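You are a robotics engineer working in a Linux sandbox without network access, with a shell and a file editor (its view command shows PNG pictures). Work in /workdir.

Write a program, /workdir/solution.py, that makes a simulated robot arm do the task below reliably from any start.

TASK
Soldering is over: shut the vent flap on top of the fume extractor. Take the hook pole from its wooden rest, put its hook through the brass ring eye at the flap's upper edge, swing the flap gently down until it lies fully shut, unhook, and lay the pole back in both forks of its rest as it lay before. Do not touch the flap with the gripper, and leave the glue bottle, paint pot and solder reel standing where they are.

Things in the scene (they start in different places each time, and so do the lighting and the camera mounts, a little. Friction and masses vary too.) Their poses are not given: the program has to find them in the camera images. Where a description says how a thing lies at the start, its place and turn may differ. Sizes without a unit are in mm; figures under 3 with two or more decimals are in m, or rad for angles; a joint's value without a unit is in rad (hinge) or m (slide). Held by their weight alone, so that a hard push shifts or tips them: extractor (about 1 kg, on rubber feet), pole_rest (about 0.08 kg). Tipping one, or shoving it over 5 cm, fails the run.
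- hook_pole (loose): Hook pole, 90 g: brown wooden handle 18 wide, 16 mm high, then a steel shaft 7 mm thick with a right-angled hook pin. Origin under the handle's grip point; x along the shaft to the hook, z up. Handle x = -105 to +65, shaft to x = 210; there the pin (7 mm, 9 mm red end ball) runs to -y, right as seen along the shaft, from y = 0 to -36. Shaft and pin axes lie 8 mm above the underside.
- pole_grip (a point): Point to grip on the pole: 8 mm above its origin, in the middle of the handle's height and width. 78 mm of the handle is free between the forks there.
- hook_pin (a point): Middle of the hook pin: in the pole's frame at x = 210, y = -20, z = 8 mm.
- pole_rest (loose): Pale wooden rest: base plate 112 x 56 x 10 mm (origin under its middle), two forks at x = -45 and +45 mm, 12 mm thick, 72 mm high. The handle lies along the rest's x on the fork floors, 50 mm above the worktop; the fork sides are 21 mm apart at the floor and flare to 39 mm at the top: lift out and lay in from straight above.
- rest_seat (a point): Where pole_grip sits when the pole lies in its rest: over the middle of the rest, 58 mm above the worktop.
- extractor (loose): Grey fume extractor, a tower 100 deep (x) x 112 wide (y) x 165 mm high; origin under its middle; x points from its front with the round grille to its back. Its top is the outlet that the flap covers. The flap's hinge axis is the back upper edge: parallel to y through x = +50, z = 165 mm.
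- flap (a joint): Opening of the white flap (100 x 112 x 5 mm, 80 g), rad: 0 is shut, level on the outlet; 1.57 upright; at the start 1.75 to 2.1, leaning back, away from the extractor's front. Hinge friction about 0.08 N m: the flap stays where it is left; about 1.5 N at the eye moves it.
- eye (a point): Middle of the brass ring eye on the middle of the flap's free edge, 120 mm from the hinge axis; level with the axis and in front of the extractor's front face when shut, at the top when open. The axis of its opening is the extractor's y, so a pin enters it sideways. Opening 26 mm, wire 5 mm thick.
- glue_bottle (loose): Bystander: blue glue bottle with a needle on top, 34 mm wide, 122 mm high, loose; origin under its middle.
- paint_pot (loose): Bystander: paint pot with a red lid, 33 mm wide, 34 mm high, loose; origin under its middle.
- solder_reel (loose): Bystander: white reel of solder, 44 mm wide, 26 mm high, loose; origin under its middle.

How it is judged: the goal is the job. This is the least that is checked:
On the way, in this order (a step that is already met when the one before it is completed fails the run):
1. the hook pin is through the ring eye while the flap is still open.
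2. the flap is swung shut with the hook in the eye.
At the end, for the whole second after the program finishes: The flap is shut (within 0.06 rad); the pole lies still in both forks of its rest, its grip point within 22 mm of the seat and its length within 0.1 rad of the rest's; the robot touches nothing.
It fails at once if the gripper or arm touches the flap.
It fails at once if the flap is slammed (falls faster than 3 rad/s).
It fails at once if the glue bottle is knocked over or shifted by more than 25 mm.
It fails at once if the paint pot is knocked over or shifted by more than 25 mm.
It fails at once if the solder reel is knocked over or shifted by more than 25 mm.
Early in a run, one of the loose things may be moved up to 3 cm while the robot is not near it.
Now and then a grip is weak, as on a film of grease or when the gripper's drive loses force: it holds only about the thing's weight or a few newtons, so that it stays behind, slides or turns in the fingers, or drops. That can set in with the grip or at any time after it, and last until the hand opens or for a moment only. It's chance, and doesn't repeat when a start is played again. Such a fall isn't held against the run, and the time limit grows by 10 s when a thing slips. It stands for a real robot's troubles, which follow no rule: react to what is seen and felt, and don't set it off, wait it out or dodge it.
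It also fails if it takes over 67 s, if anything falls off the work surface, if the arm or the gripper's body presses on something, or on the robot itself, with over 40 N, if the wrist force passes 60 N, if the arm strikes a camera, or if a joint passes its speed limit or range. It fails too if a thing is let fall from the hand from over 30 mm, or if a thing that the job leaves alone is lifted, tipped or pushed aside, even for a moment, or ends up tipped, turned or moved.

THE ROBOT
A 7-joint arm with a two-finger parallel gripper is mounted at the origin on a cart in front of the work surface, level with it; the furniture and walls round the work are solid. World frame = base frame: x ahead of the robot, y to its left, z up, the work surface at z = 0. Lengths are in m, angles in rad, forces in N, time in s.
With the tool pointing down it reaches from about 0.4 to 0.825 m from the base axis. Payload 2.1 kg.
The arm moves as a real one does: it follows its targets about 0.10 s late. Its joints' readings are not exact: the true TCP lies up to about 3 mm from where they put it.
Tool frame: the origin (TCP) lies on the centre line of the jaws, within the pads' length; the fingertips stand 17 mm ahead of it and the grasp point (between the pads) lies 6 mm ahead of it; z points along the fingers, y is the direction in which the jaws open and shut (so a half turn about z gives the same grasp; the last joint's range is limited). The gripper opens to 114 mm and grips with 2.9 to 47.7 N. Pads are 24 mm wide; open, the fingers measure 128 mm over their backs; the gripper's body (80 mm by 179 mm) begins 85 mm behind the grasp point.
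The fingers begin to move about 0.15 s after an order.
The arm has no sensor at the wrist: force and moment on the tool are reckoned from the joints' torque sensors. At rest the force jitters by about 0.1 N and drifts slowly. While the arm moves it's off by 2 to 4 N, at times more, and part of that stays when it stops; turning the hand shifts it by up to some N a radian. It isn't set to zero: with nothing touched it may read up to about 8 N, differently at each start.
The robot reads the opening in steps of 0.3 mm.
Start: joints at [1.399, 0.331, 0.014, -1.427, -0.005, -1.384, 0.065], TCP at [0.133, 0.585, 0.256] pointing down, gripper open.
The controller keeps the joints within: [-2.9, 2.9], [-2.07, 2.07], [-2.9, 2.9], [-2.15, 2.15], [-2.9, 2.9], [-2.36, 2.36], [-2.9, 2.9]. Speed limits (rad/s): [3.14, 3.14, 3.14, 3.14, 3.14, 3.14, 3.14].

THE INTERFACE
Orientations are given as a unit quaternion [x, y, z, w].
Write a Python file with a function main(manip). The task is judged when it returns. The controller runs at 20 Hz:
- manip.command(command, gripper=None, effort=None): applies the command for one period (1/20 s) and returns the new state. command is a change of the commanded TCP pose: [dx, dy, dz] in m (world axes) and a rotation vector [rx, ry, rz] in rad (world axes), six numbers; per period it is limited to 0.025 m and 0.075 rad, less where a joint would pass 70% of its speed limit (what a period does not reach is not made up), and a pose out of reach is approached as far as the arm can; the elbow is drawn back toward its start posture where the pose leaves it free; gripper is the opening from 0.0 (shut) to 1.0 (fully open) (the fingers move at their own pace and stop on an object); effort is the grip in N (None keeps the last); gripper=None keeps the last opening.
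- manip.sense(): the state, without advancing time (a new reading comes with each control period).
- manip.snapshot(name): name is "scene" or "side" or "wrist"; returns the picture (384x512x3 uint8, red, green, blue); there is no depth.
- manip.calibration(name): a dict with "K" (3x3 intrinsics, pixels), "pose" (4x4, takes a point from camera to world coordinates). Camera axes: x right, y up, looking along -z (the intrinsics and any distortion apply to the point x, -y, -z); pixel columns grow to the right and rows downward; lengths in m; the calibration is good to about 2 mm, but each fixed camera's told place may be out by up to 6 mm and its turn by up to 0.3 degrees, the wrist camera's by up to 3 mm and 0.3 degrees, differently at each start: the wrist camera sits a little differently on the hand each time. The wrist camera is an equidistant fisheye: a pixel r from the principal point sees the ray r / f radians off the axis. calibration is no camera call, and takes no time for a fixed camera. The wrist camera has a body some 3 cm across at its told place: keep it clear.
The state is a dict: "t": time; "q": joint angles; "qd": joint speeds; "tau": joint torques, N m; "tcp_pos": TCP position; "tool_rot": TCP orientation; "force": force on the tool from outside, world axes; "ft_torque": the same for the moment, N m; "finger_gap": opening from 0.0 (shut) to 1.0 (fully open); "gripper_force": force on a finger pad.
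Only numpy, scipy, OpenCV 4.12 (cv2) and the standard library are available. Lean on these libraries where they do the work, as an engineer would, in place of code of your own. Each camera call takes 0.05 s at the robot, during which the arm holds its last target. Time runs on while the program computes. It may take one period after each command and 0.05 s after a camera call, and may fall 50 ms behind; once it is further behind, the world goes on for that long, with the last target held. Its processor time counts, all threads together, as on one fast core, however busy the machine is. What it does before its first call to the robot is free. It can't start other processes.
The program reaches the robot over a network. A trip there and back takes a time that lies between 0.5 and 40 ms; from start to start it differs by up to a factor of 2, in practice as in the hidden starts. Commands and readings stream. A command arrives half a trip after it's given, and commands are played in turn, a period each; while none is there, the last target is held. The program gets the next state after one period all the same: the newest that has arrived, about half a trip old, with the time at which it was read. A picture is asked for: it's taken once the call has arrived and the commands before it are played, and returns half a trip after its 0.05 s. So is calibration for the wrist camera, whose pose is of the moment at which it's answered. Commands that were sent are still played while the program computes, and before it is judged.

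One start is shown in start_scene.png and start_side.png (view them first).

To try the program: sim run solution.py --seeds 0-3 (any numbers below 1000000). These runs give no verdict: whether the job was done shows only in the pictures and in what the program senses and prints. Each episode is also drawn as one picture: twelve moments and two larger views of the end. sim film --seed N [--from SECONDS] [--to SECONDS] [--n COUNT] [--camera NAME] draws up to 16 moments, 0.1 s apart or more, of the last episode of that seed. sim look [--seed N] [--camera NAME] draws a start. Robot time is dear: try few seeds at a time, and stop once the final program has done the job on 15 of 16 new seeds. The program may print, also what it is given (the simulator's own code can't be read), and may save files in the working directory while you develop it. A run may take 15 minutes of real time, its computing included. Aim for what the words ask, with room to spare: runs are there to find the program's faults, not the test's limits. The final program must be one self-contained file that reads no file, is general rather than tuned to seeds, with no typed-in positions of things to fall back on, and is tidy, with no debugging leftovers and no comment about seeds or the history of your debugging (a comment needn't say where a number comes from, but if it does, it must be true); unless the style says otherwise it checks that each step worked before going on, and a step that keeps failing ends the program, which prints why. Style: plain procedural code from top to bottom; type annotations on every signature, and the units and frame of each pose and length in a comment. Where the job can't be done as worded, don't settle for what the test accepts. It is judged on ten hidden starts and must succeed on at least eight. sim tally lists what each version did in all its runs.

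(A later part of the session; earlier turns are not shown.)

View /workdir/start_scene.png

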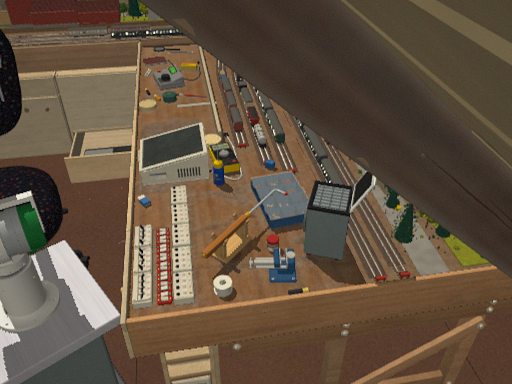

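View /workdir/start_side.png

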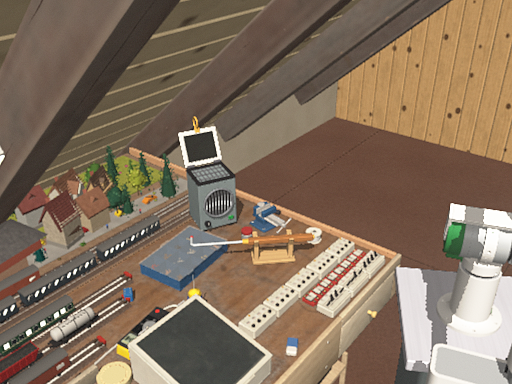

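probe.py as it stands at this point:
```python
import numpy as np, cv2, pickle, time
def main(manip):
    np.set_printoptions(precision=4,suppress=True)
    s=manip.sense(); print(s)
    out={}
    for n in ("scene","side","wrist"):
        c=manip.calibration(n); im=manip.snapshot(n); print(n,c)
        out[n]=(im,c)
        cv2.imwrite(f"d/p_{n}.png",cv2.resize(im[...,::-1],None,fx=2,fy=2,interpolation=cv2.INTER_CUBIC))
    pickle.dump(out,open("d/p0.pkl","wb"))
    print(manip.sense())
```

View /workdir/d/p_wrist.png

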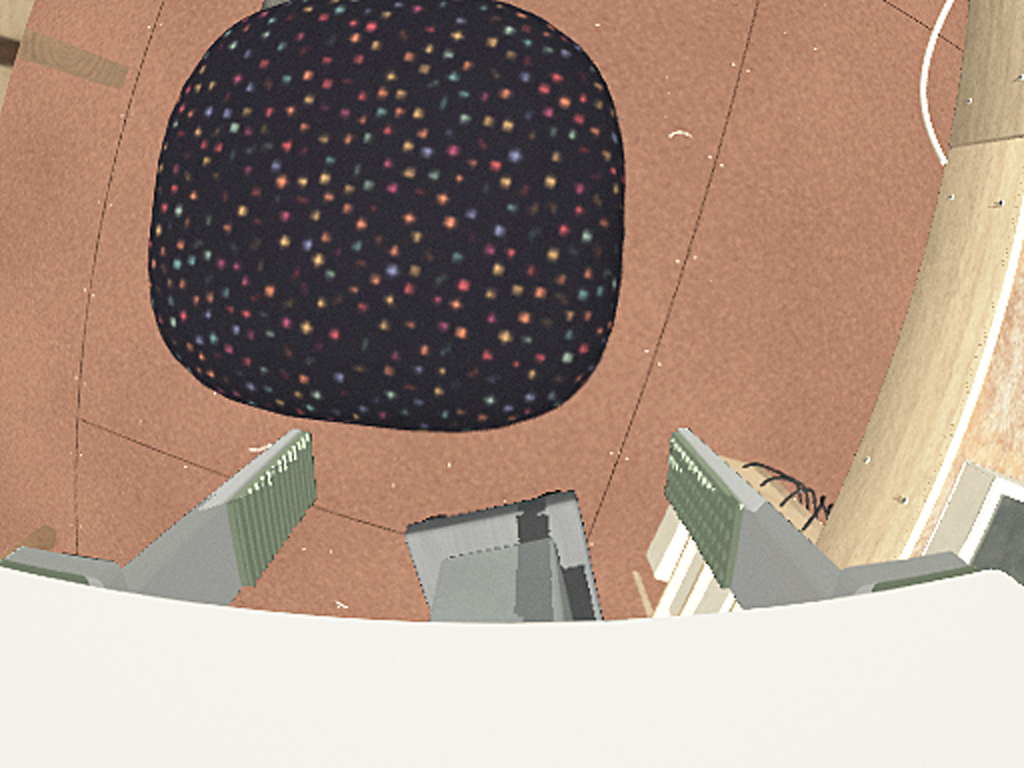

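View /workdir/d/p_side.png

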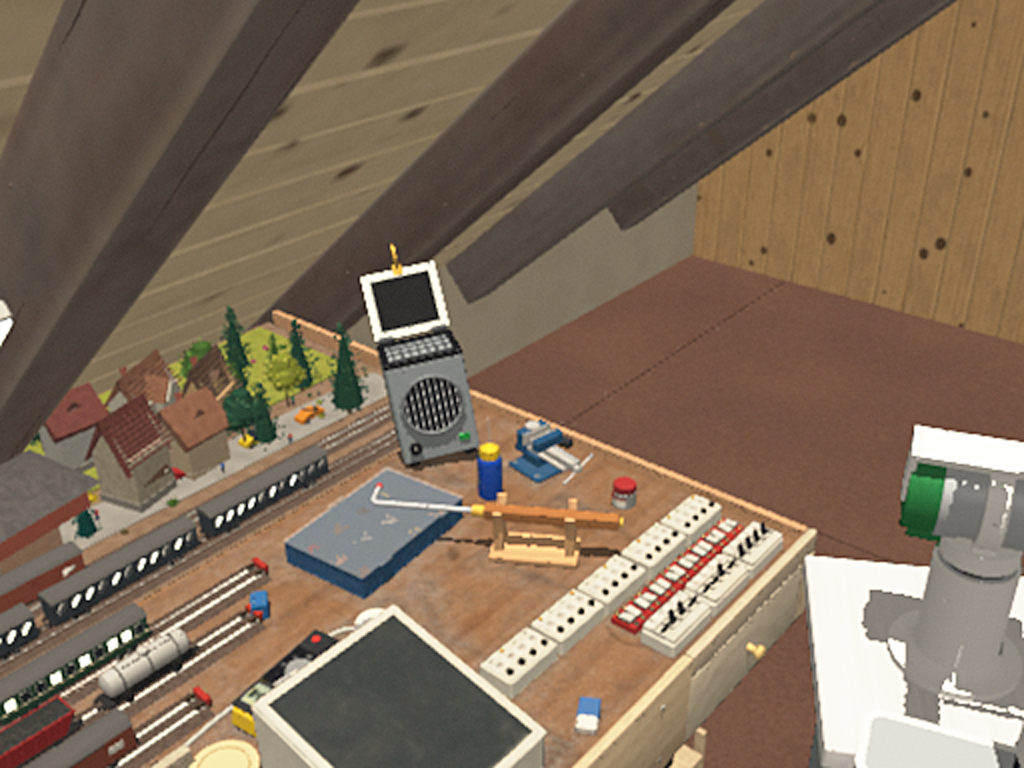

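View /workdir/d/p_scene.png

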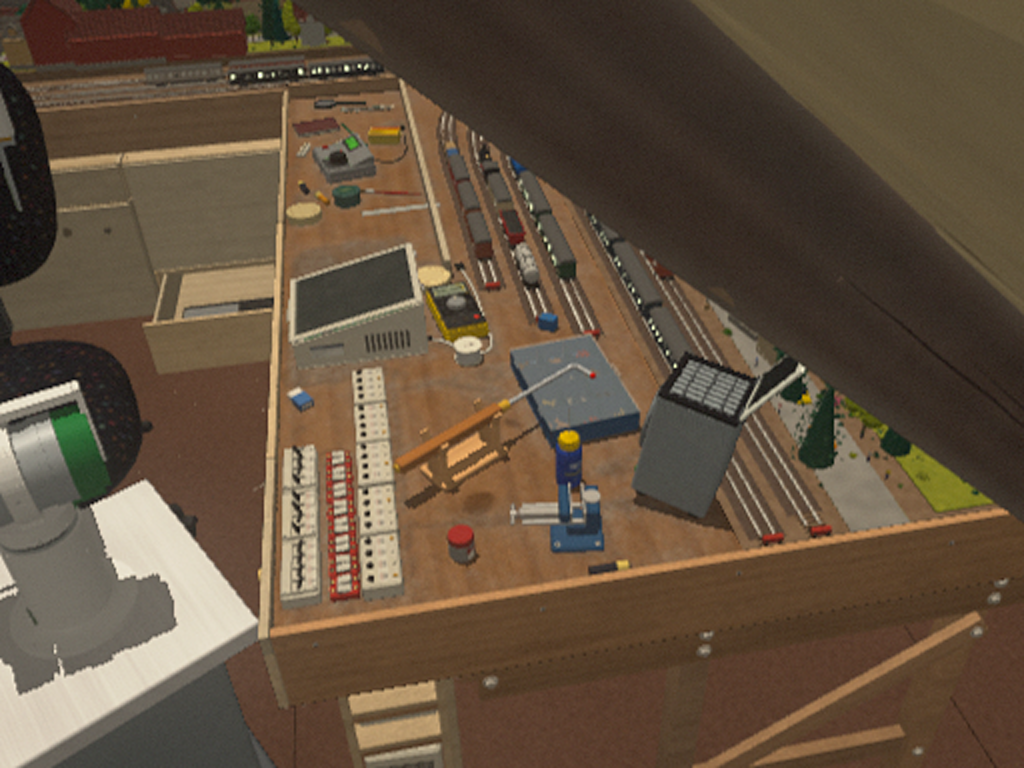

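```bash
cd /workdir; cat > g.py <<'E'
import numpy as np,pickle
from scipy.spatial.transform import Rotation as R
np.set_printoptions(precision=4,suppress=True)
D=pickle.load(open("d/p0.pkl","rb"))
def ray(n,u,v):
    c=D[n][1];K=c['K'];u=u/2-.25;v=v/2-.25
    d=np.array([(u-K[0,2])/K[0,0],-(v-K[1,2])/K[1,1],-1]);d=c['pose'][:3,:3]@d
    return c['pose'][:3,3],d/np.linalg.norm(d)
def tri(a,b):
    A=0;B=0
    for o,d in (ray('scene',*a),ray('side',*b)):
        M=np.eye(3)-np.outer(d,d);A=A+M;B=B+M@o
    return np.linalg.solve(A,B)
def pl(n,u,v,z):
    o,d=ray(n,u,v);return o+d*(z-o[2])/d[2]
print('ball',tri((592,375),(379,486)),'butt',tri((398,467),(621,520)),'ferrule',tri((504,405),(477,511)),'corner',tri((574,367),(375,500)))
print('glue',tri((568,438),(489,450)))
print('ext front bottom',pl('side',405,466,0),pl('side',478,447,0),pl('scene',636,492,0),pl('scene',703,517,0))
print('flap corner',tri((804,370),(433,262)))
print('eye',pl('side',394,255,.28))
print('box',pl('scene',411,245,.1),tri((411,245),(256,705)), tri((422,297),(393,607)))
print('table', pl('scene',272,632,0),pl('scene',288,92,0),pl('scene',1000,512,0))
print('vice',tri((590,495),(535,425)))
Rt=R.from_quat([ 0.7812,  0.6243, -0.0021, -0.0018]).as_matrix();print(Rt)
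P=D['wrist'][1]['pose'];print(Rt.T@(P[:3,3]-[0.1304, 0.587 , 0.2527]));print(Rt.T@P[:3,:3])
for uv in [(330,10),(600,210),(800,360),(1010,505)]: print(ray('scene',*uv))
for uv in [(260,320),(400,215),(640,0),(740,0),(450,240),(0,460),(350,0),(460,285),(930,0)]: print(uv,ray('side',*uv))
E
python3 g.py
```

```bash
cd /workdir; ls pics; sim look --seed 4 --camera xx
```

```text
ball [ 0.6978 -0.1327  0.0538] butt [ 0.3806 -0.1045  0.0568] ferrule [ 0.5609 -0.0989  0.0541] corner [ 0.6934 -0.1008  0.0537]
glue [ 0.5683 -0.2201  0.0673]
ext front bottom [ 0.6964 -0.2586  0.    ] [ 0.6036 -0.3255  0.    ] [ 0.6178 -0.3013  0.    ] [ 0.647  -0.3895  0.    ]
flap corner [ 0.6973 -0.4574  0.2371]
eye [ 0.7233 -0.3608  0.28  ]
box [0.694 0.293 0.1  ] [0.6904 0.2952 0.0962] [0.6012 0.1431 0.0999]
table [ 0.1523 -0.1781  0.    ] [1.0454 1.3619 0.    ] [ 0.927  -0.6352 -0.    ]
vice [ 0.5204 -0.3083  0.0595]
[[ 0.2205  0.9754 -0.0055]
 [ 0.9754 -0.2205  0.0002]
 [-0.001  -0.0054 -1.    ]]
[ 0.0646  0.0081 -0.1624]
[[-0.0004  0.9754  0.2204]
 [ 1.      0.0004  0.0001]
 [-0.      0.2204 -0.9754]]
(array([-0.0522, -0.8773,  0.8522]), array([ 0.4739,  0.8432, -0.2537]))
(array([-0.0522, -0.8773,  0.8522]), array([ 0.6383,  0.6238, -0.451 ]))
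(array([-0.0522, -0.8773,  0.8522]), array([ 0.7151,  0.4043, -0.5702]))
(array([-0.0522, -0.8773,  0.8522]), array([ 0.7488,  0.1793, -0.638 ]))
(260, 320) (array([0.3198, 0.9617, 0.8319]), array([ 0.3835, -0.8245, -0.4161]))
(400, 215) (array([0.3198, 0.9617, 0.8319]), array([ 0.2672, -0.9029, -0.3367]))
(640, 0) (array([0.3198, 0.9617, 0.8319]), array([ 0.0611, -0.9857, -0.1572]))
(740, 0) (array([0.3198, 0.9617, 0.8319]), array([-0.0248, -0.9874, -0.156 ]))
(450, 240) (array([0.3198, 0.9617, 0.8319]), array([ 0.2213, -0.9064, -0.3599]))
(0, 460) (array([0.3198, 0.9617, 0.8319]), array([ 0.5641, -0.6666, -0.4873]))
(350, 0) (array([0.3198, 0.9617, 0.8319]), array([ 0.311 , -0.9379, -0.154 ]))
(460, 285) (array([0.3198, 0.9617, 0.8319]), array([ 0.21  , -0.8927, -0.3988]))
(930, 0) (array([0.3198, 0.9617, 0.8319]), array([-0.1781, -0.9724, -0.151 ]))
```

```text
look_1.png
look_2.png
look_3.png
refused: cameras: scene, side, wrist
```

```bash
cd /workdir; cat >> g.py <<'E'
print('----')
n=np.array([.866,-.5,0]);t=np.array([.5,.866,0])
def plane(c,a,b):
    o,d=ray(c,*a);_,e=ray(c,*b);N=np.cross(d,e);return N,N@o
for e in [((330,330),(740,0)),((260,320),(620,0)),((465,300),(945,0))]:
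  N,c=plane('side',*e)
  for uv in [(330,10),(600,210),(800,360),(1010,505)]:
    o,d=ray('scene',*uv);p=o+d*(c-N@o)/(N@d);print(p,'s',p@n,'t',p@t)
  print()
E
python3 g.py | sed -n '/----/,$p'; for s in 4 5 6 7 8 9 10 11 12; do sim look --seed $s --camera side; done; ls pics
```

```text
----
[-4.405  -8.6215  3.1823] s 0.49603119247704 t -9.668756364786294
[ 1.4303  0.5715 -0.1952] s 0.9528808592647895 t 1.2100840351283713
[ 0.7568 -0.4199  0.2071] s 0.8653790990214875 t 0.014781666717907583
[ 0.8502 -0.6612  0.0833] s 1.0668661531851755 t -0.1474775672215982

[0.6896 0.4425 0.4551] s 0.37595689401957233 t 0.7280224785987202
[ 1.4193  0.5607 -0.1874] s 0.9487125481814203 t 1.1952130775887444
[ 3.1044  0.9072 -1.6648] s 2.2348338008517725 t 2.337846930466486
[ 6.88    0.7827 -5.0545] s 5.566771481808186 t 4.1177868862005855

[0.8234 0.6805 0.3835] s 0.3728040182295109 t 1.0010180549296797
[1.0384 0.1885 0.0817] s 0.8049755886736433 t 0.6824139656790006
[ 1.1806 -0.1803 -0.1308] s 1.1126012719848313 t 0.43415533542853596
[ 1.4416 -0.5196 -0.4207] s 1.5082339185011593 t 0.2708757319720801

picture: /workdir/pics/look_5.png
picture: /workdir/pics/look_6.png
picture: /workdir/pics/look_7.png
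picture: /workdir/pics/look_8.png
picture: /workdir/pics/look_9.png
picture: /workdir/pics/look_10.png
picture: /workdir/pics/look_11.png
picture: /workdir/pics/look_12.png
picture: /workdir/pics/look_13.png
look_1.png
look_10.png
look_11.png
look_12.png
look_13.png
look_2.png
look_3.png
look_5.png
look_6.png
look_7.png
look_8.png
look_9.png
```

```bash
cd /workdir; cat >> g.py <<'E'
print('====')
for c,e in [('side',((330,330),(740,0))),('side',((260,320),(620,0))),('side',((465,300),(945,0))),('side',((20,455),(355,0))),('scene',((330,10),(1010,505)))]:
  N,k=plane(c,*e); print(c,e,'slope',-(N@n)/N[2])
  print('   z at s=.7:',[(tt,round((k-N@t*tt-N@n*.7)/N[2],3)) for tt in (-1.2,-.6,-.5,-.4,-.3,-.2,0,.2,.4,.6)])
E
python3 g.py | sed -n '/====/,$p' | sed 's/np.float64//g'; python3 -c "
import cv2,numpy as np
I=[cv2.resize(cv2.imread(f'pics/look_{i}.png')[90:320,130:370],None,fx=2,fy=2,interpolation=cv2.INTER_CUBIC) for i in range(5,14)]
cv2.imwrite('d/m.png',np.vstack([np.hstack(I[i:i+3]) for i in (0,3,6)]))"
```

View /workdir/d/m.png

```text
====
side ((330, 330), (740, 0)) slope -0.8361439066768339
   z at s=.7: [(-1.2, (0.68)), (-0.6, (0.515)), (-0.5, (0.487)), (-0.4, (0.46)), (-0.3, (0.432)), (-0.2, (0.405)), (0, (0.349)), (0.2, (0.294)), (0.4, (0.239)), (0.6, (0.184))]
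side ((260, 320), (620, 0)) slope -0.8191642794402104
   z at s=.7: [(-1.2, (0.905)), (-0.6, (0.682)), (-0.5, (0.645)), (-0.4, (0.608)), (-0.3, (0.571)), (-0.2, (0.534)), (0, (0.46)), (0.2, (0.385)), (0.4, (0.311)), (0.6, (0.237))]
side ((465, 300), (945, 0)) slope -0.7760738420166163
   z at s=.7: [(-1.2, (0.362)), (-0.6, (0.299)), (-0.5, (0.288)), (-0.4, (0.277)), (-0.3, (0.267)), (-0.2, (0.256)), (0, (0.235)), (0.2, (0.214)), (0.4, (0.193)), (0.6, (0.172))]
side ((20, 455), (355, 0)) slope -0.8817141805960763
   z at s=.7: [(-1.2, (1.677)), (-0.6, (1.228)), (-0.5, (1.153)), (-0.4, (1.078)), (-0.3, (1.003)), (-0.2, (0.928)), (0, (0.778)), (0.2, (0.629)), (0.4, (0.479)), (0.6, (0.329))]
scene ((330, 10), (1010, 505)) slope -0.8834025020534979
   z at s=.7: [(-1.2, (0.694)), (-0.6, (0.531)), (-0.5, (0.503)), (-0.4, (0.476)), (-0.3, (0.449)), (-0.2, (0.422)), (0, (0.367)), (0.2, (0.313)), (0.4, (0.258)), (0.6, (0.204))]
```

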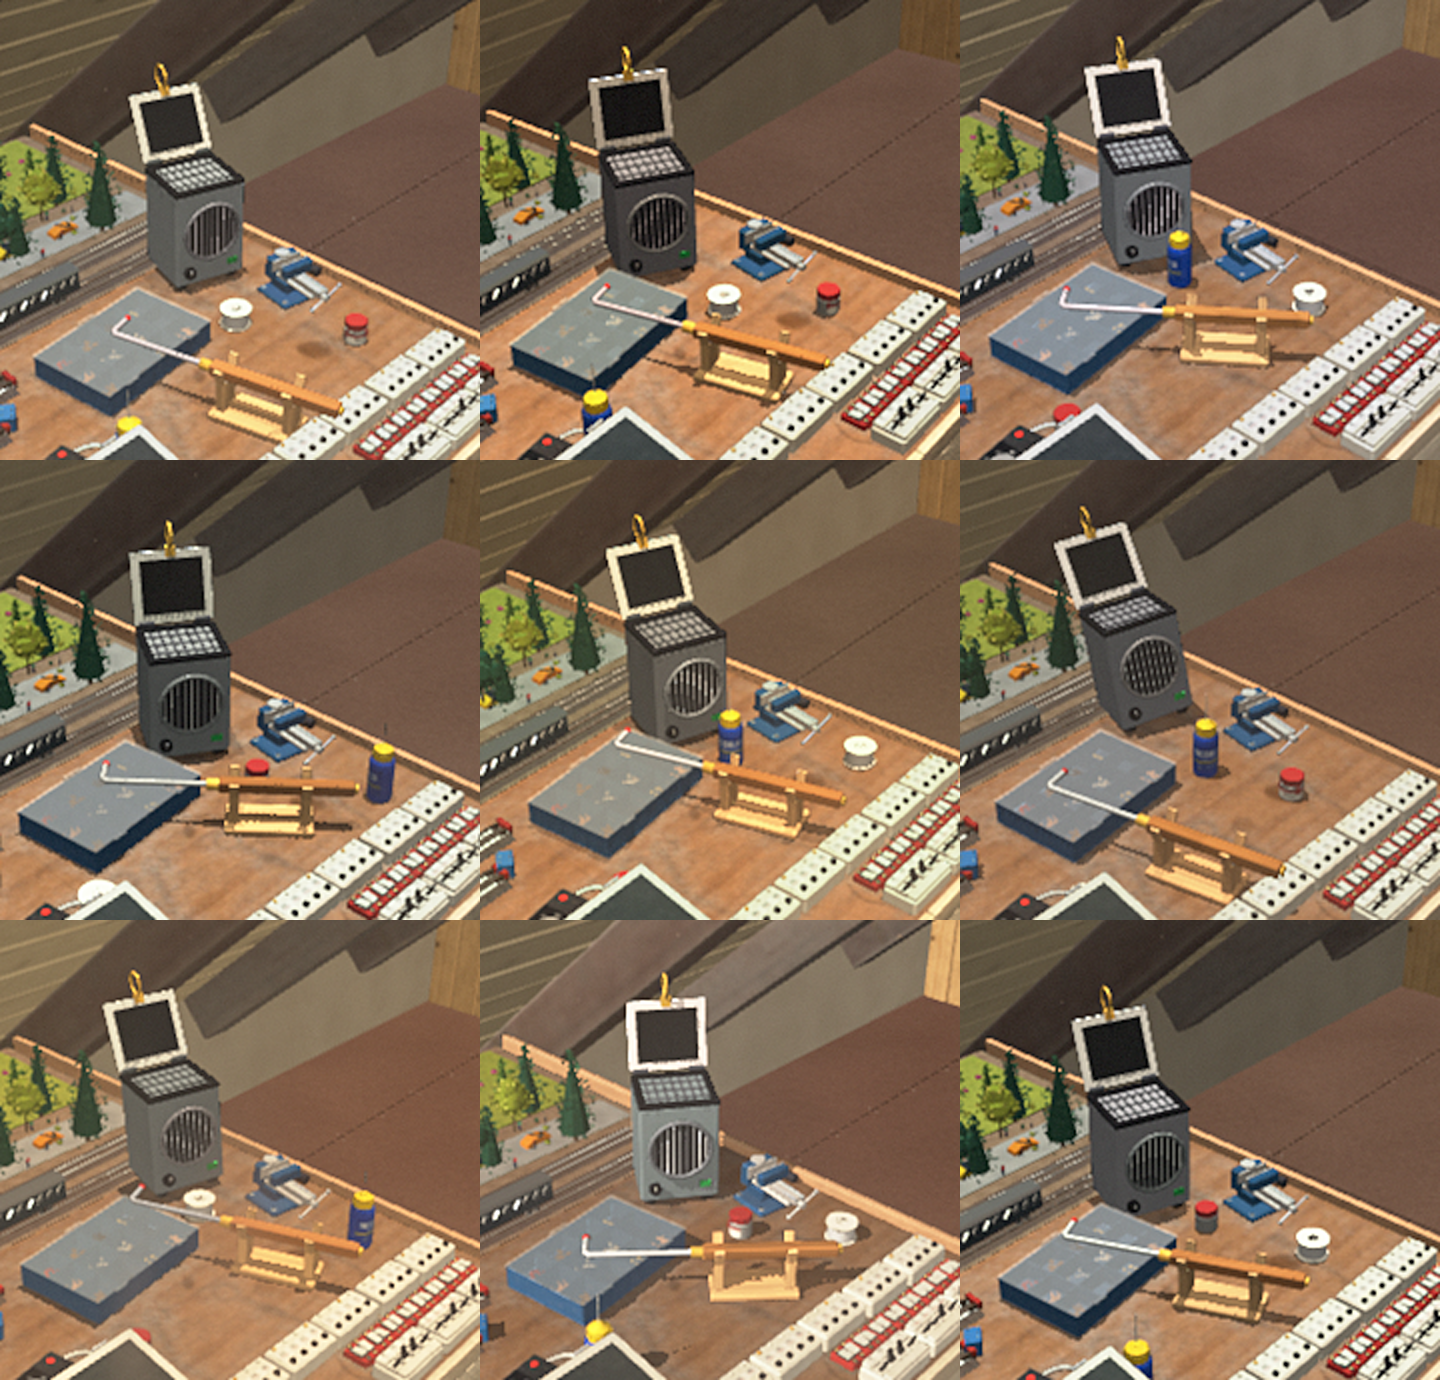

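```bash
cd /workdir; cat > probe.py <<'E'
import numpy as np, cv2, pickle, time
from scipy.spatial.transform import Rotation as R
def tool(yaw,tilt=0): return R.from_euler('z',yaw)*R.from_euler('y',-tilt)*R.from_euler('x',np.pi)
def main(manip):
    np.set_printoptions(precision=4,suppress=True)
    s=manip.sense(); C=[s['tcp_pos'].copy(),R.from_quat(s['tool_rot'])]; log=[]; out=[]
    def go(p,r,T):
        p0,r0=C;n=int(T*20);rv=(r*r0.inv()).as_rotvec()
        for i in range(1,n+9):
            u=min(1,i/n);u=u*u*(3-2*u);pp=p0+(np.array(p)-p0)*u;rr=R.from_rotvec(rv*u)*r0
            s=manip.command(np.r_[pp-C[0],(rr*C[1].inv()).as_rotvec()]);C[:]=pp,rr;log.append((pp,s))
        print(s['t'],s['tcp_pos']-p,(R.from_quat(s['tool_rot'])*r.inv()).as_rotvec(),s['q'],s['force'])
    def snap(*ns):
        for n in ns:
            im=manip.snapshot(n);c=manip.calibration(n);out.append((n,im,c,manip.sense()))
            cv2.imwrite(f"d/q{len(out)-1}.png",cv2.resize(im[...,::-1],None,fx=2,fy=2,interpolation=cv2.INTER_CUBIC))
    snap('scene','side')
    go([.45,.25,.25],tool(.5),2)
    go([.5,-.1,.2],tool(0),2);snap('wrist')
    go([.58,-.1,.16],tool(0),1);snap('wrist','scene','side')
    go([.5,-.1,.25],tool(0),1)
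    go([.68,-.1,.33],tool(-.2,.8),2);snap('wrist')
    go([.66,.1,.36],tool(-.1,1.2),2);snap('wrist','side')
    pickle.dump((out,log),open("d/p1.pkl","wb"))
E
sim run probe.py --seeds 0
```

```text
seed 0: ran (14.25 s)
  peaks (forces smoothed over 0.04 s; joint_speed as a share of its limit): {'wrist_N': 1.03, 'joint_speed': 0.56}
  printed:
    2.5083 [ 0.0026 -0.001   0.002 ] [-0.0051 -0.0029  0.0002] [ 0.8151  0.2111 -0.2782 -1.6073  0.0533 -1.3316  0.0299] [ 6.2392 -2.7336 -5.134 ]
    4.9083 [ 0.0034 -0.0016  0.0026] [-0.006  -0.0011  0.0006] [ 0.1615  0.2486 -0.337  -1.6849  0.0806 -1.2205 -0.194 ] [ 7.0297 -6.3566 -4.0415]
    6.375 [ 0.0035 -0.002   0.0021] [-0.0059 -0.0011 -0.0005] [ 0.0282  0.4063 -0.181  -1.557   0.0708 -1.1833 -0.1646] [ 8.7622 -5.1988 -3.8956]
    7.9583 [ 0.0032 -0.0017  0.0025] [-0.0059 -0.0038 -0.0001] [ 0.0049  0.1762 -0.1482 -1.6371  0.0212 -1.3257 -0.146 ] [ 9.0499 -5.707  -4.4534]
    10.3583 [ 0.0021 -0.0016  0.0029] [-0.0024 -0.0006 -0.0051] [ 0.086   0.0707 -0.1313 -1.8131 -0.2413 -0.4765  0.3323] [ 5.363  -7.9125  4.2191]
    12.825 [ 0.0021 -0.0034  0.0023] [-0.0011  0.     -0.007 ] [ 0.4737 -0.0137 -0.1587 -2.1393 -1.923  -0.4202  2.1116] [ 5.2342 -4.9602  5.2555]
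seed 0 drawn, picture: /workdir/pics/film_2_0.png
1 run
```

```bash
cd /workdir; python3 -c "
import cv2,numpy as np
I=[cv2.imread(f'd/q{i}.png') for i in (2,3,6,7,4,5)]
cv2.imwrite('d/m.png',np.vstack([np.hstack(I[i:i+2]) for i in (0,2)]));cv2.imwrite('d/m2.png',np.hstack(I[4:]))"
```

View /workdir/d/m.png

View /workdir/d/m2.png

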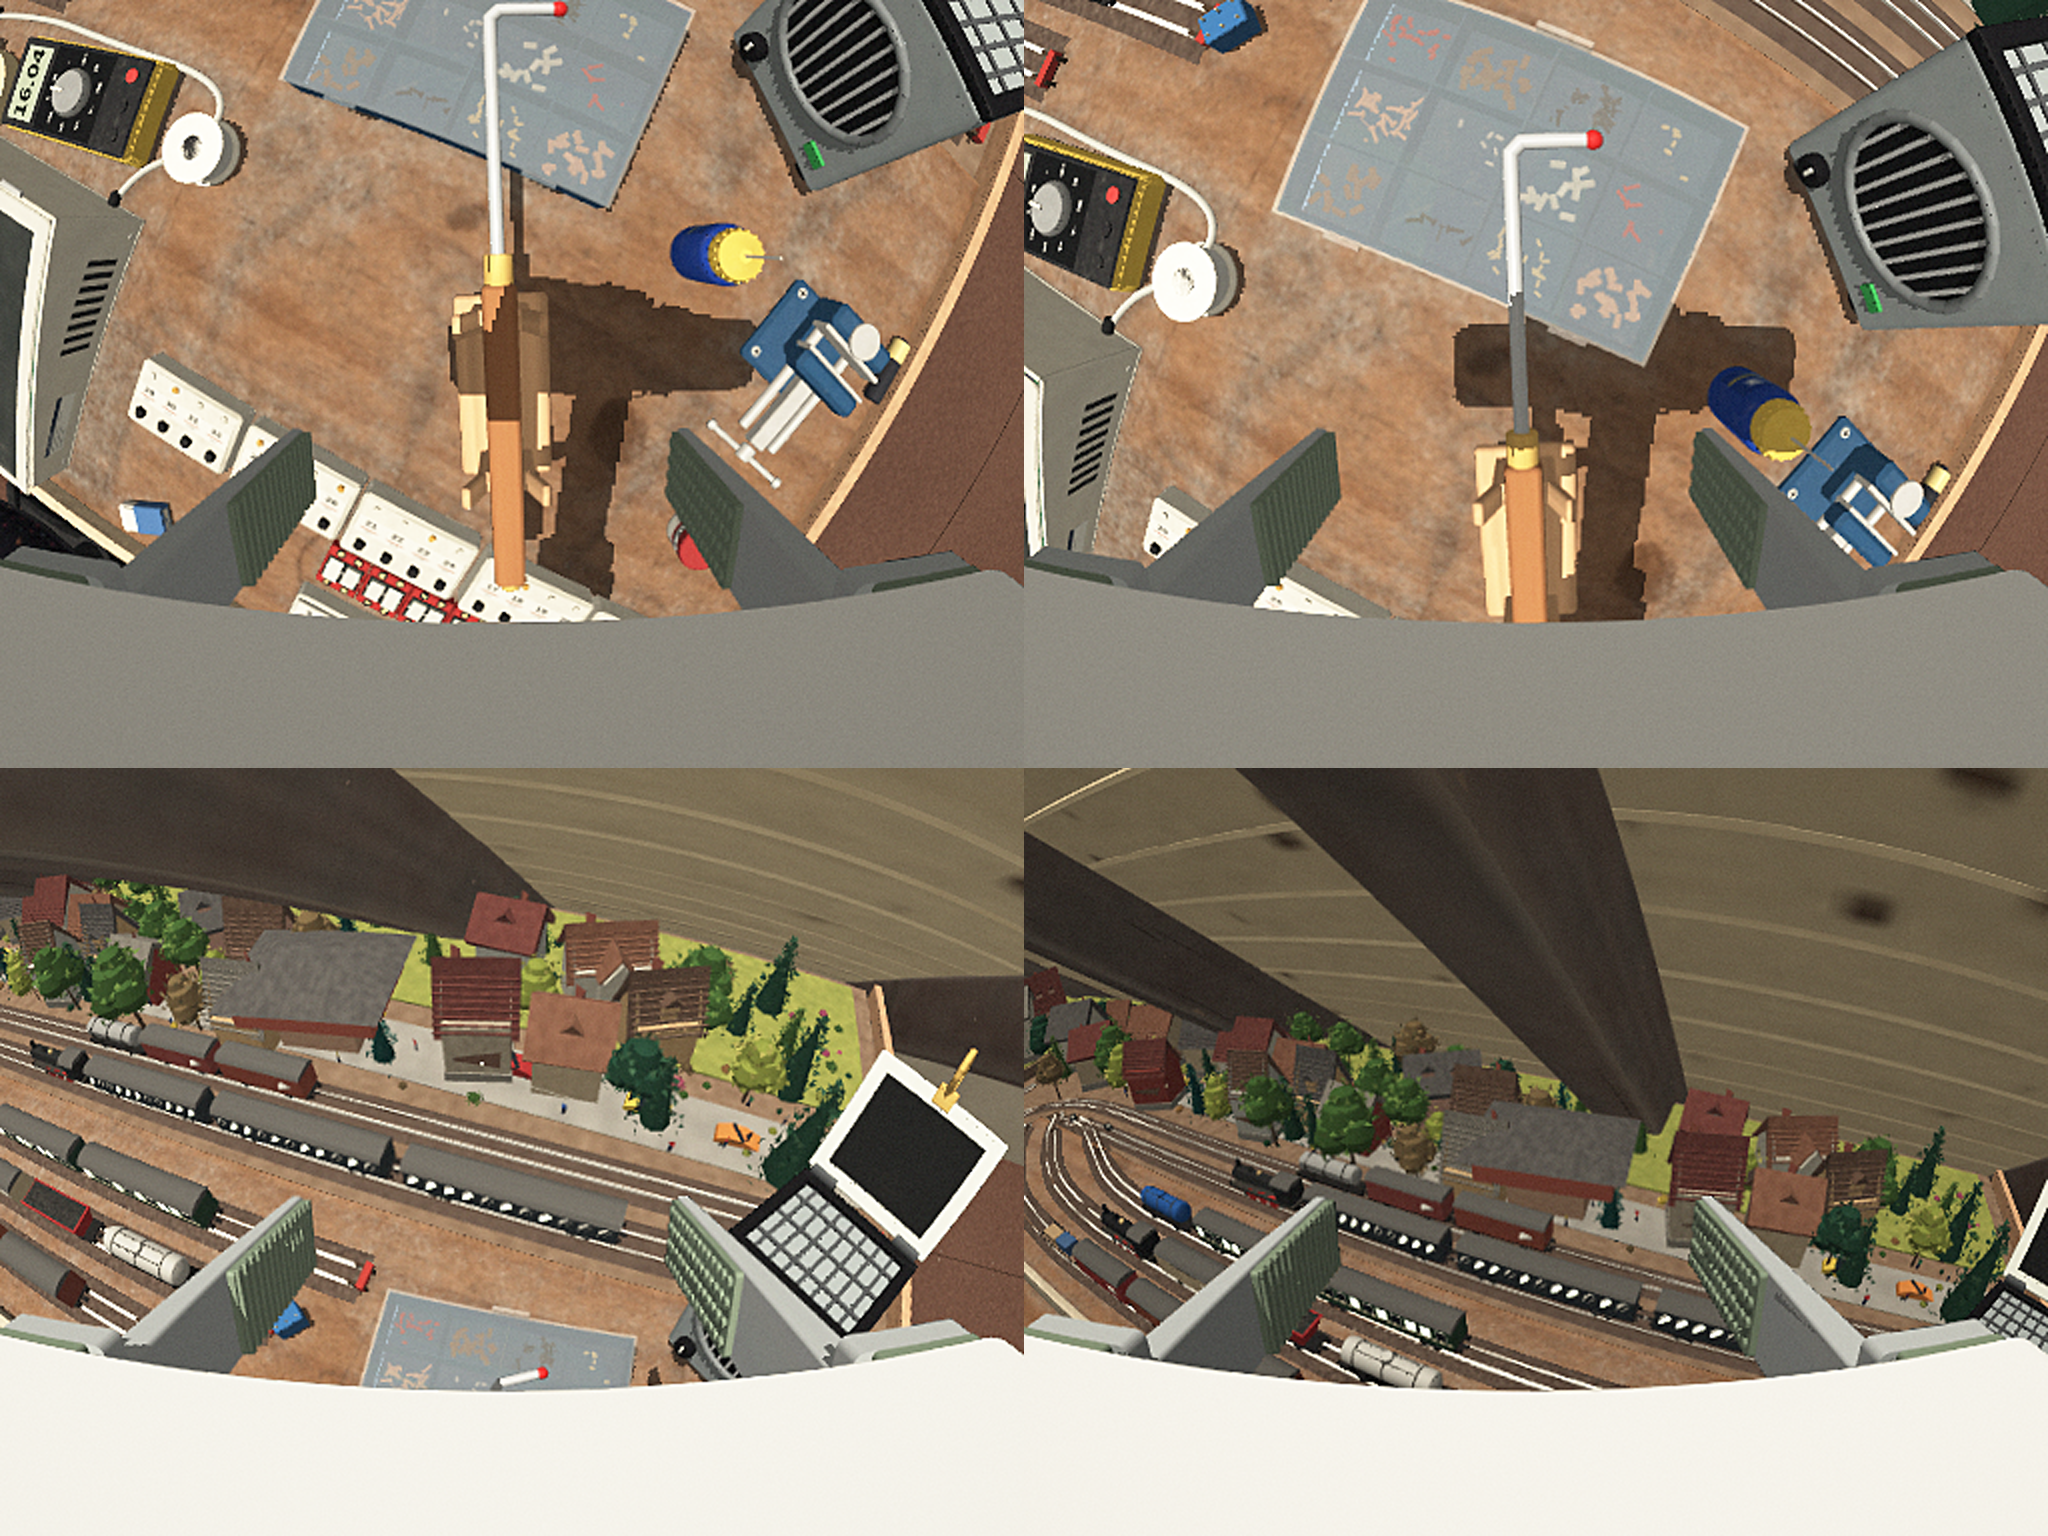

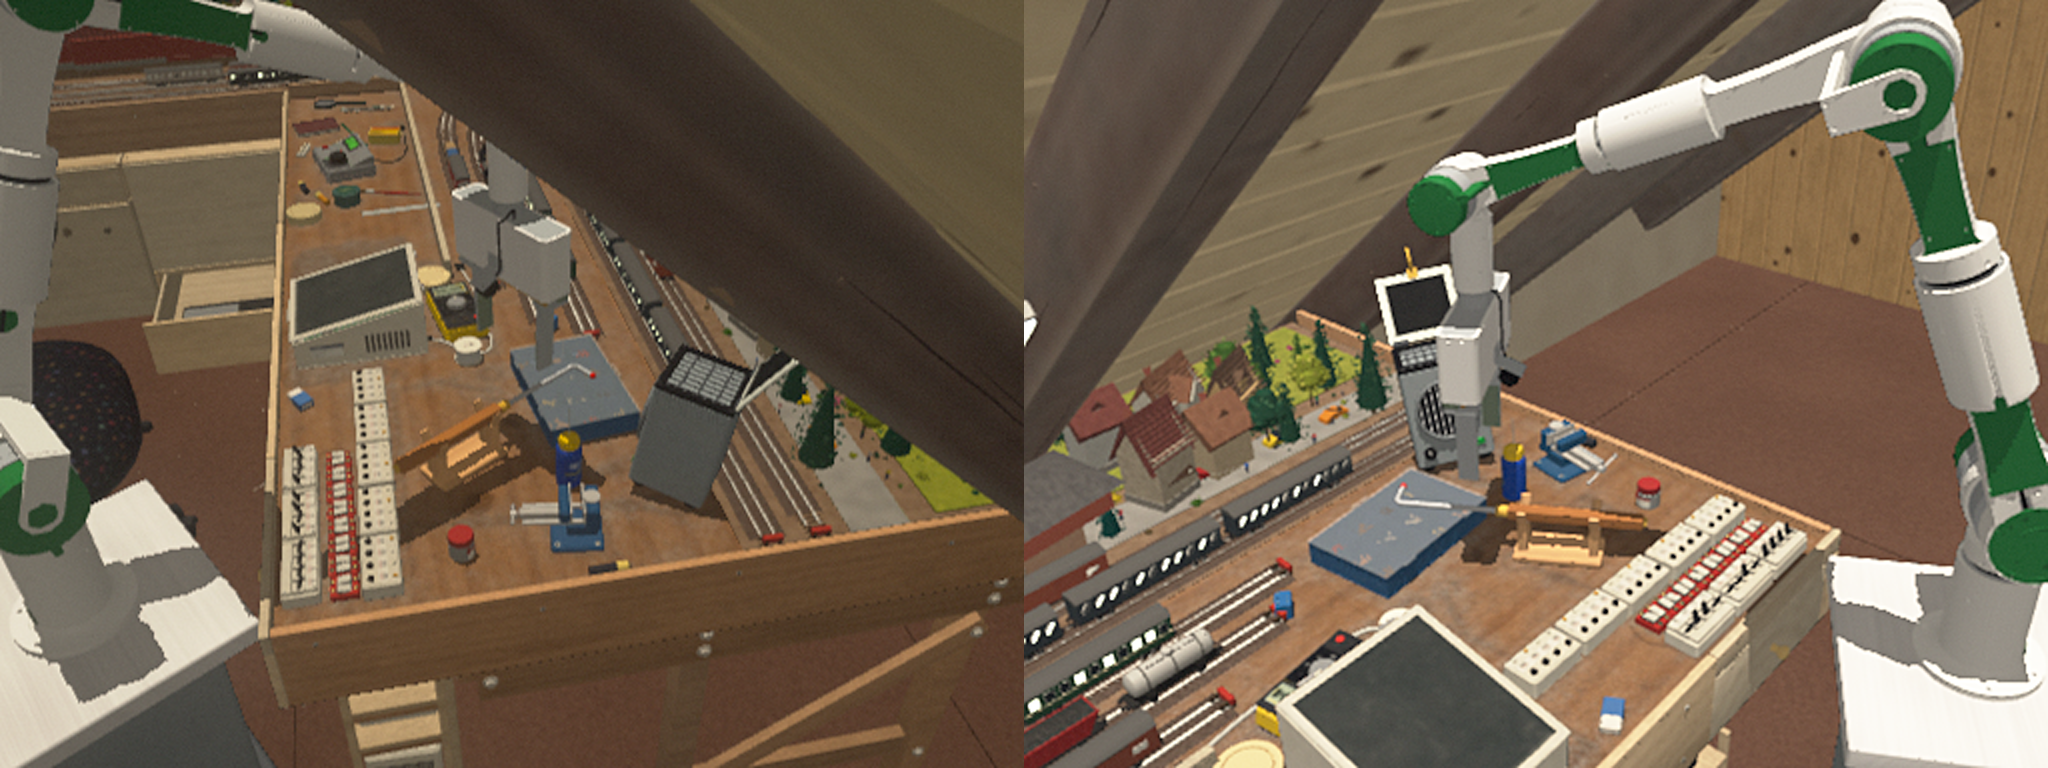

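```bash
cd /workdir; cat > g2.py <<'E'
import numpy as np,pickle
from scipy.spatial.transform import Rotation as R
from scipy.optimize import least_squares
np.set_printoptions(precision=4,suppress=True,linewidth=150)
out,log=pickle.load(open("d/p1.pkl","rb"))
def ray(i,u,v):
    n,_,c,_=out[i];K=c['K'];x=(u/2-.25-K[0,2])/K[0,0];y=(v/2-.25-K[1,2])/K[0,0]
    if n=='wrist': r=np.hypot(x,y);d=np.array([x/r*np.sin(r),-y/r*np.sin(r),-np.cos(r)])
    else: d=np.array([x,-y,-1])
    d=c['pose'][:3,:3]@d
    return c['pose'][:3,3],d/np.linalg.norm(d)
n=np.array([.866,-.5,0]);t=np.array([.5,.866,0])
def plane(c,a,b):
    o,d=ray(c,*a);_,e=ray(c,*b);N=np.cross(d,e);return N,N@o
def hit(P,i,uv):
    o,d=ray(i,*uv);p=o+d*(P[1]-P[0]@o)/(P[0]@d);print(p,'s %.3f t %.3f'%(p@n,p@t))
if __name__=='__main__':
  P=plane(6,(395,2),(550,135))
  for uv in [(574,2),(662,318)]: hit(P,7,uv)
  P=plane(6,(100,108),(450,163))
  for uv in [(215,2),(545,330)]: hit(P,7,uv)
  P=plane(1,(20,455),(355,0))
  for uv in [(400,2),(640,350)]: hit(P,7,uv)
  for i in (2,3,6,7):
    s=out[i][3];Rt=R.from_quat(s['tool_rot']).as_matrix();P=out[i][2]['pose'];print(Rt.T@(P[:3,3]-s['tcp_pos']),R.from_matrix(Rt.T@P[:3,:3]).as_rotvec())
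  Q=np.array([s['q'] for _,s in log]);X=np.array([s['tcp_pos'] for _,s in log])
  def fk(p,Q):
    r=R.identity(len(Q));x=np.zeros((len(Q),3));x[:,2]=p[0]
    for j,(a,sg) in enumerate(zip('zyzyzyz',(1,1,1,-1,1,-1,1))):
        r=r*R.from_euler(a,sg*Q[:,j])
        if j==2:x+=r.apply([p[4],0,p[1]])
        if j==3:x+=r.apply([p[5],0,p[2]])
        if j==5:x+=r.apply([p[6],0,p[3]])
    return x
  f=least_squares(lambda p:(fk(p,Q)-X).ravel(),[.3,.45,.45,.35,0,0,0]);print(f.x,np.abs(f.fun).max())
  for pp,s in log[80:100]:print(s['tcp_pos']-pp,s['force'])
E
python3 g2.py; python3 -c "
import cv2,numpy as np,pickle
o,_=pickle.load(open('d/p1.pkl','rb'))
f=lambda a:cv2.resize(a[...,::-1],(640,960),interpolation=cv2.INTER_CUBIC)
cv2.imwrite('d/m.png',np.hstack([f(o[6][1][120:360,352:]),f(o[3][1][55:295,180:340]),f(o[2][1][80:320,170:330])]))"
```

View /workdir/d/m.png

```text
[0.9528 0.0125 0.4984] s 0.819 t 0.487
[ 1.4863 -0.2931 -0.0376] s 1.434 t 0.489
[0.7926 0.1945 0.5029] s 0.589 t 0.565
[ 1.2924 -0.0341  0.0561] s 1.136 t 0.617
[0.7732 0.1159 0.4917] s 0.612 t 0.487
[ 1.1786 -0.1412  0.0836] s 1.091 t 0.467
[ 0.0645  0.0081 -0.1622] [2.1033 2.1043 0.2349]
[ 0.0645  0.0081 -0.1623] [2.1033 2.1044 0.2347]
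[ 0.0645  0.0081 -0.1623] [2.1034 2.1044 0.2347]
[ 0.0645  0.0081 -0.1623] [2.1034 2.1044 0.2347]
[0.4748 0.3653 0.4571 0.3301 0.0515 0.1364 0.0087] 0.04072133482797252
[-0.0034  0.0119  0.0049] [ 8.3035 -3.418  -3.2852]
[-0.0032  0.0103  0.0047] [ 9.6458 -3.9423 -4.1076]
[-0.0031  0.0084  0.0045] [10.1471 -6.0819 -4.0551]
[-0.0031  0.0059  0.0043] [ 8.4957 -5.2302 -5.6476]
[-0.0031  0.0034  0.0041] [ 7.2626 -6.0321 -5.409 ]
[-0.0024  0.0015  0.0039] [ 7.0443 -4.6803 -4.9457]
[-0.0015 -0.0001  0.0037] [ 9.3126 -5.7295 -2.8114]
[-0.0006 -0.0018  0.0033] [ 8.2364 -6.2353 -2.2229]
[ 0.0002 -0.0027  0.003 ] [ 8.1084 -5.4792 -2.6041]
[ 0.0008 -0.0028  0.0028] [ 6.9278 -5.4262 -2.4042]
[ 0.0013 -0.0025  0.0025] [ 6.7254 -6.1049 -2.9528]
[ 0.0018 -0.0021  0.0022] [ 7.2556 -5.7714 -1.8864]
[ 0.0022 -0.0018  0.0019] [ 7.4585 -6.3436 -3.4499]
[ 0.0026 -0.0016  0.0019] [ 6.7128 -6.3271 -3.1602]
[ 0.003  -0.0015  0.0021] [ 6.9651 -6.8487 -3.6732]
[ 0.0034 -0.0016  0.0026] [ 7.0297 -6.3566 -4.0415]
[ 0.0032 -0.0017  0.0037] [ 6.3893 -6.2078 -4.5829]
[ 0.0015 -0.0017  0.0045] [ 6.9192 -6.7354 -4.1569]
[-0.0009 -0.0017  0.0055] [ 6.5764 -6.6687 -4.427 ]
[-0.0037 -0.0016  0.0066] [ 5.6658 -7.3471 -2.1747]
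```

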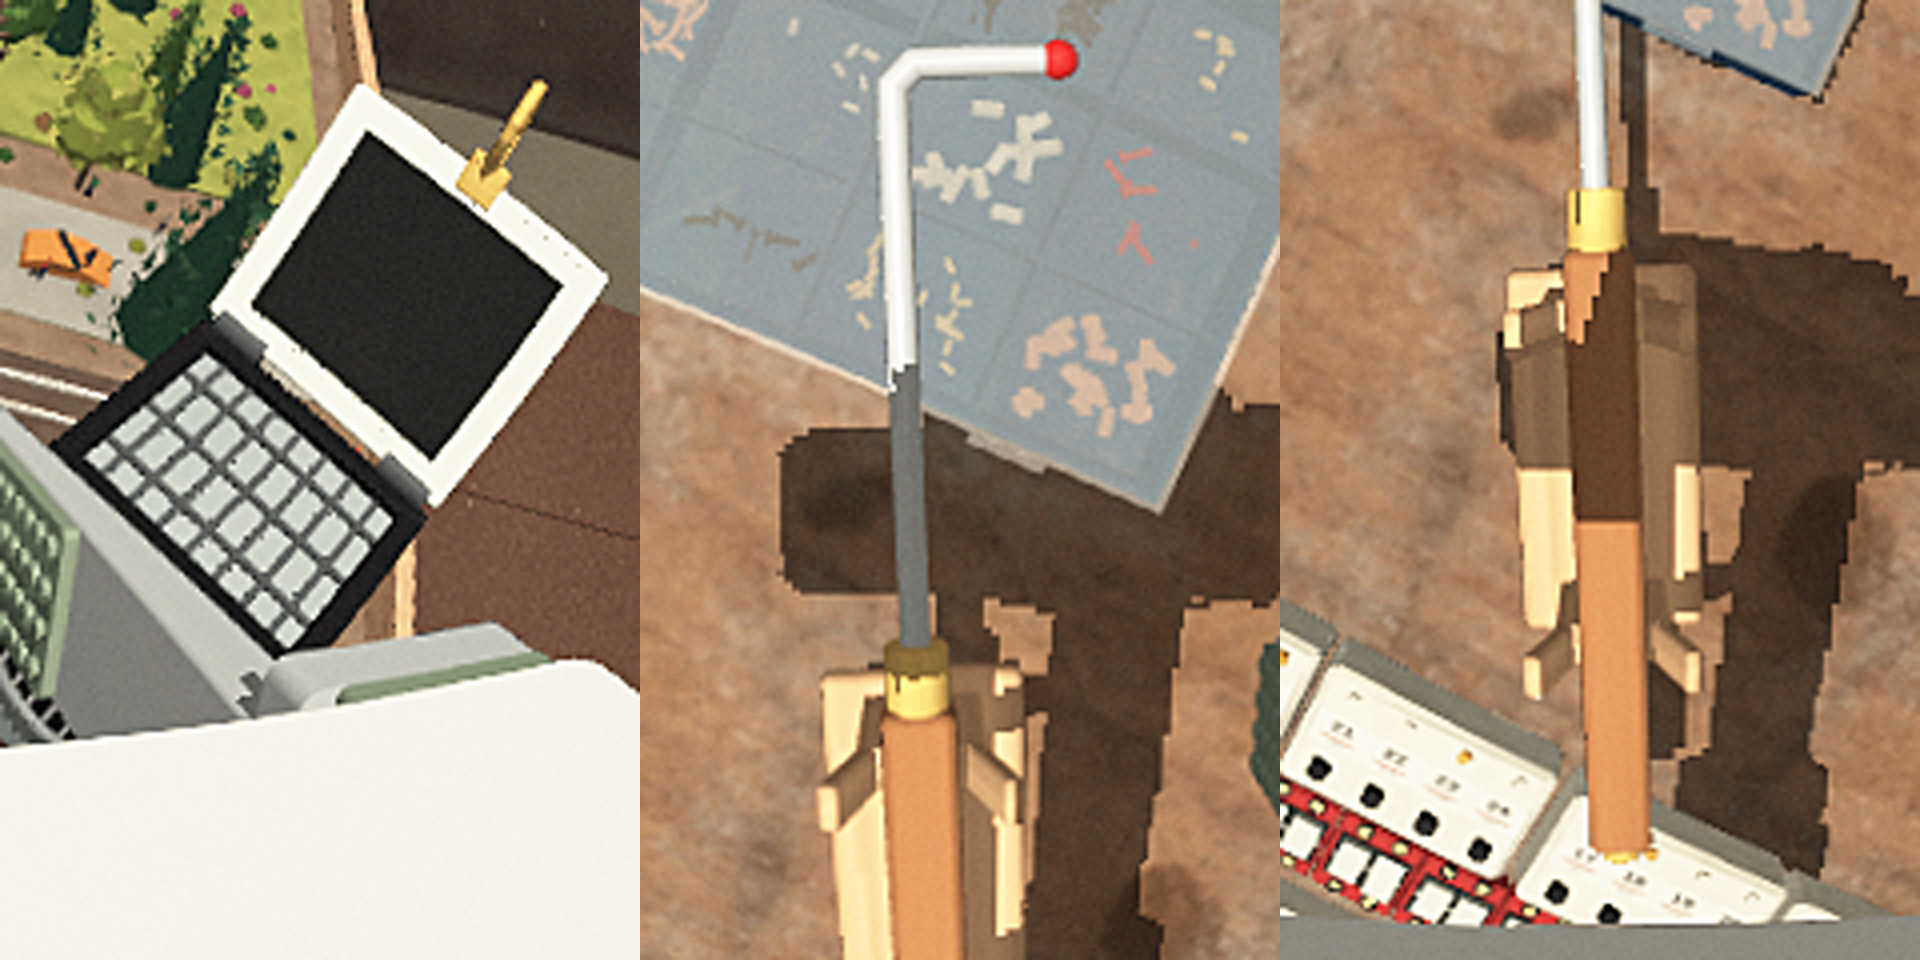

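```bash
cd /workdir; cat > kin.py <<'E'
from g2 import *
import itertools
Q=np.array([s['q'] for _,s in log])[::4];X=np.array([s['tcp_pos'] for _,s in log])[::4];O=R.from_quat([s['tool_rot'] for _,s in log])[::4]
def rots(sg,Q):
    r=R.identity(len(Q));o=[]
    for j,a in enumerate('zyzyzyz'): r=r*R.from_euler(a,sg[j]*Q[:,j]);o.append(r)
    return o
best=[]
for sg in itertools.product((1,-1),repeat=7):
    e=rots(sg,Q)[-1].inv()*O;best.append(((e*e[0].inv()).magnitude().max(),sg,e[0].as_rotvec()))
best.sort(key=lambda a:a[0]);print(best[:3])
sg=best[0][1];o=rots(sg,Q)
A=np.concatenate([np.tile(np.eye(3)[:,[2]],(len(Q),1,1))]+[o[j].as_matrix()[:,:,c] for j,c in ((0,[0,1]),(1,[0,2]),(2,[0,1]),(3,[0,2]),(4,[0,1]),(5,[0,2]))],2).reshape(-1,13)
p=np.linalg.lstsq(A,X.ravel(),rcond=None)[0];print(p,np.abs(A@p-X.ravel()).max())
def tri(*a):
    A=0;B=0
    for o,d in a:
        M=np.eye(3)-np.outer(d,d);A=A+M;B=B+M@o
    return np.linalg.solve(A,B)
print(tri(ray(4,487,286),ray(5,486,378))-out[4][3]['tcp_pos'])
E
python3 kin.py;python3 -c "
import cv2,numpy as np,pickle
o,_=pickle.load(open('d/p1.pkl','rb'))
f=lambda a:cv2.resize(a[...,::-1],(700,700),interpolation=cv2.INTER_CUBIC)
cv2.imwrite('d/m.png',np.hstack([f(o[4][1][70:210,190:330]),f(o[5][1][120:260,160:300]),f(o[8][1][40:240,60:260])]))"
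```

View /workdir/d/m.png

```text
[(np.float64(4.850695133028082e-16), (1, 1, 1, -1, 1, -1, 1), array([-0.    , -0.    ,  3.1416])), (np.float64(0.7327465006379055), (1, -1, 1, -1, 1, -1, 1), array([-1.0297,  0.0508, -2.9638])), (np.float64(0.7718836256904066), (1, -1, 1, 1, -1, -1, -1), array([ 3.0708, -0.0033, -0.5942]))]
[ 0.2136 -0.      0.0664  0.      0.475  -0.     -0.0673 -0.      0.4515  0.     -0.0361 -0.      0.3232] 3.7192471324942744e-15
[-0.0382  0.0071  0.0858]
```

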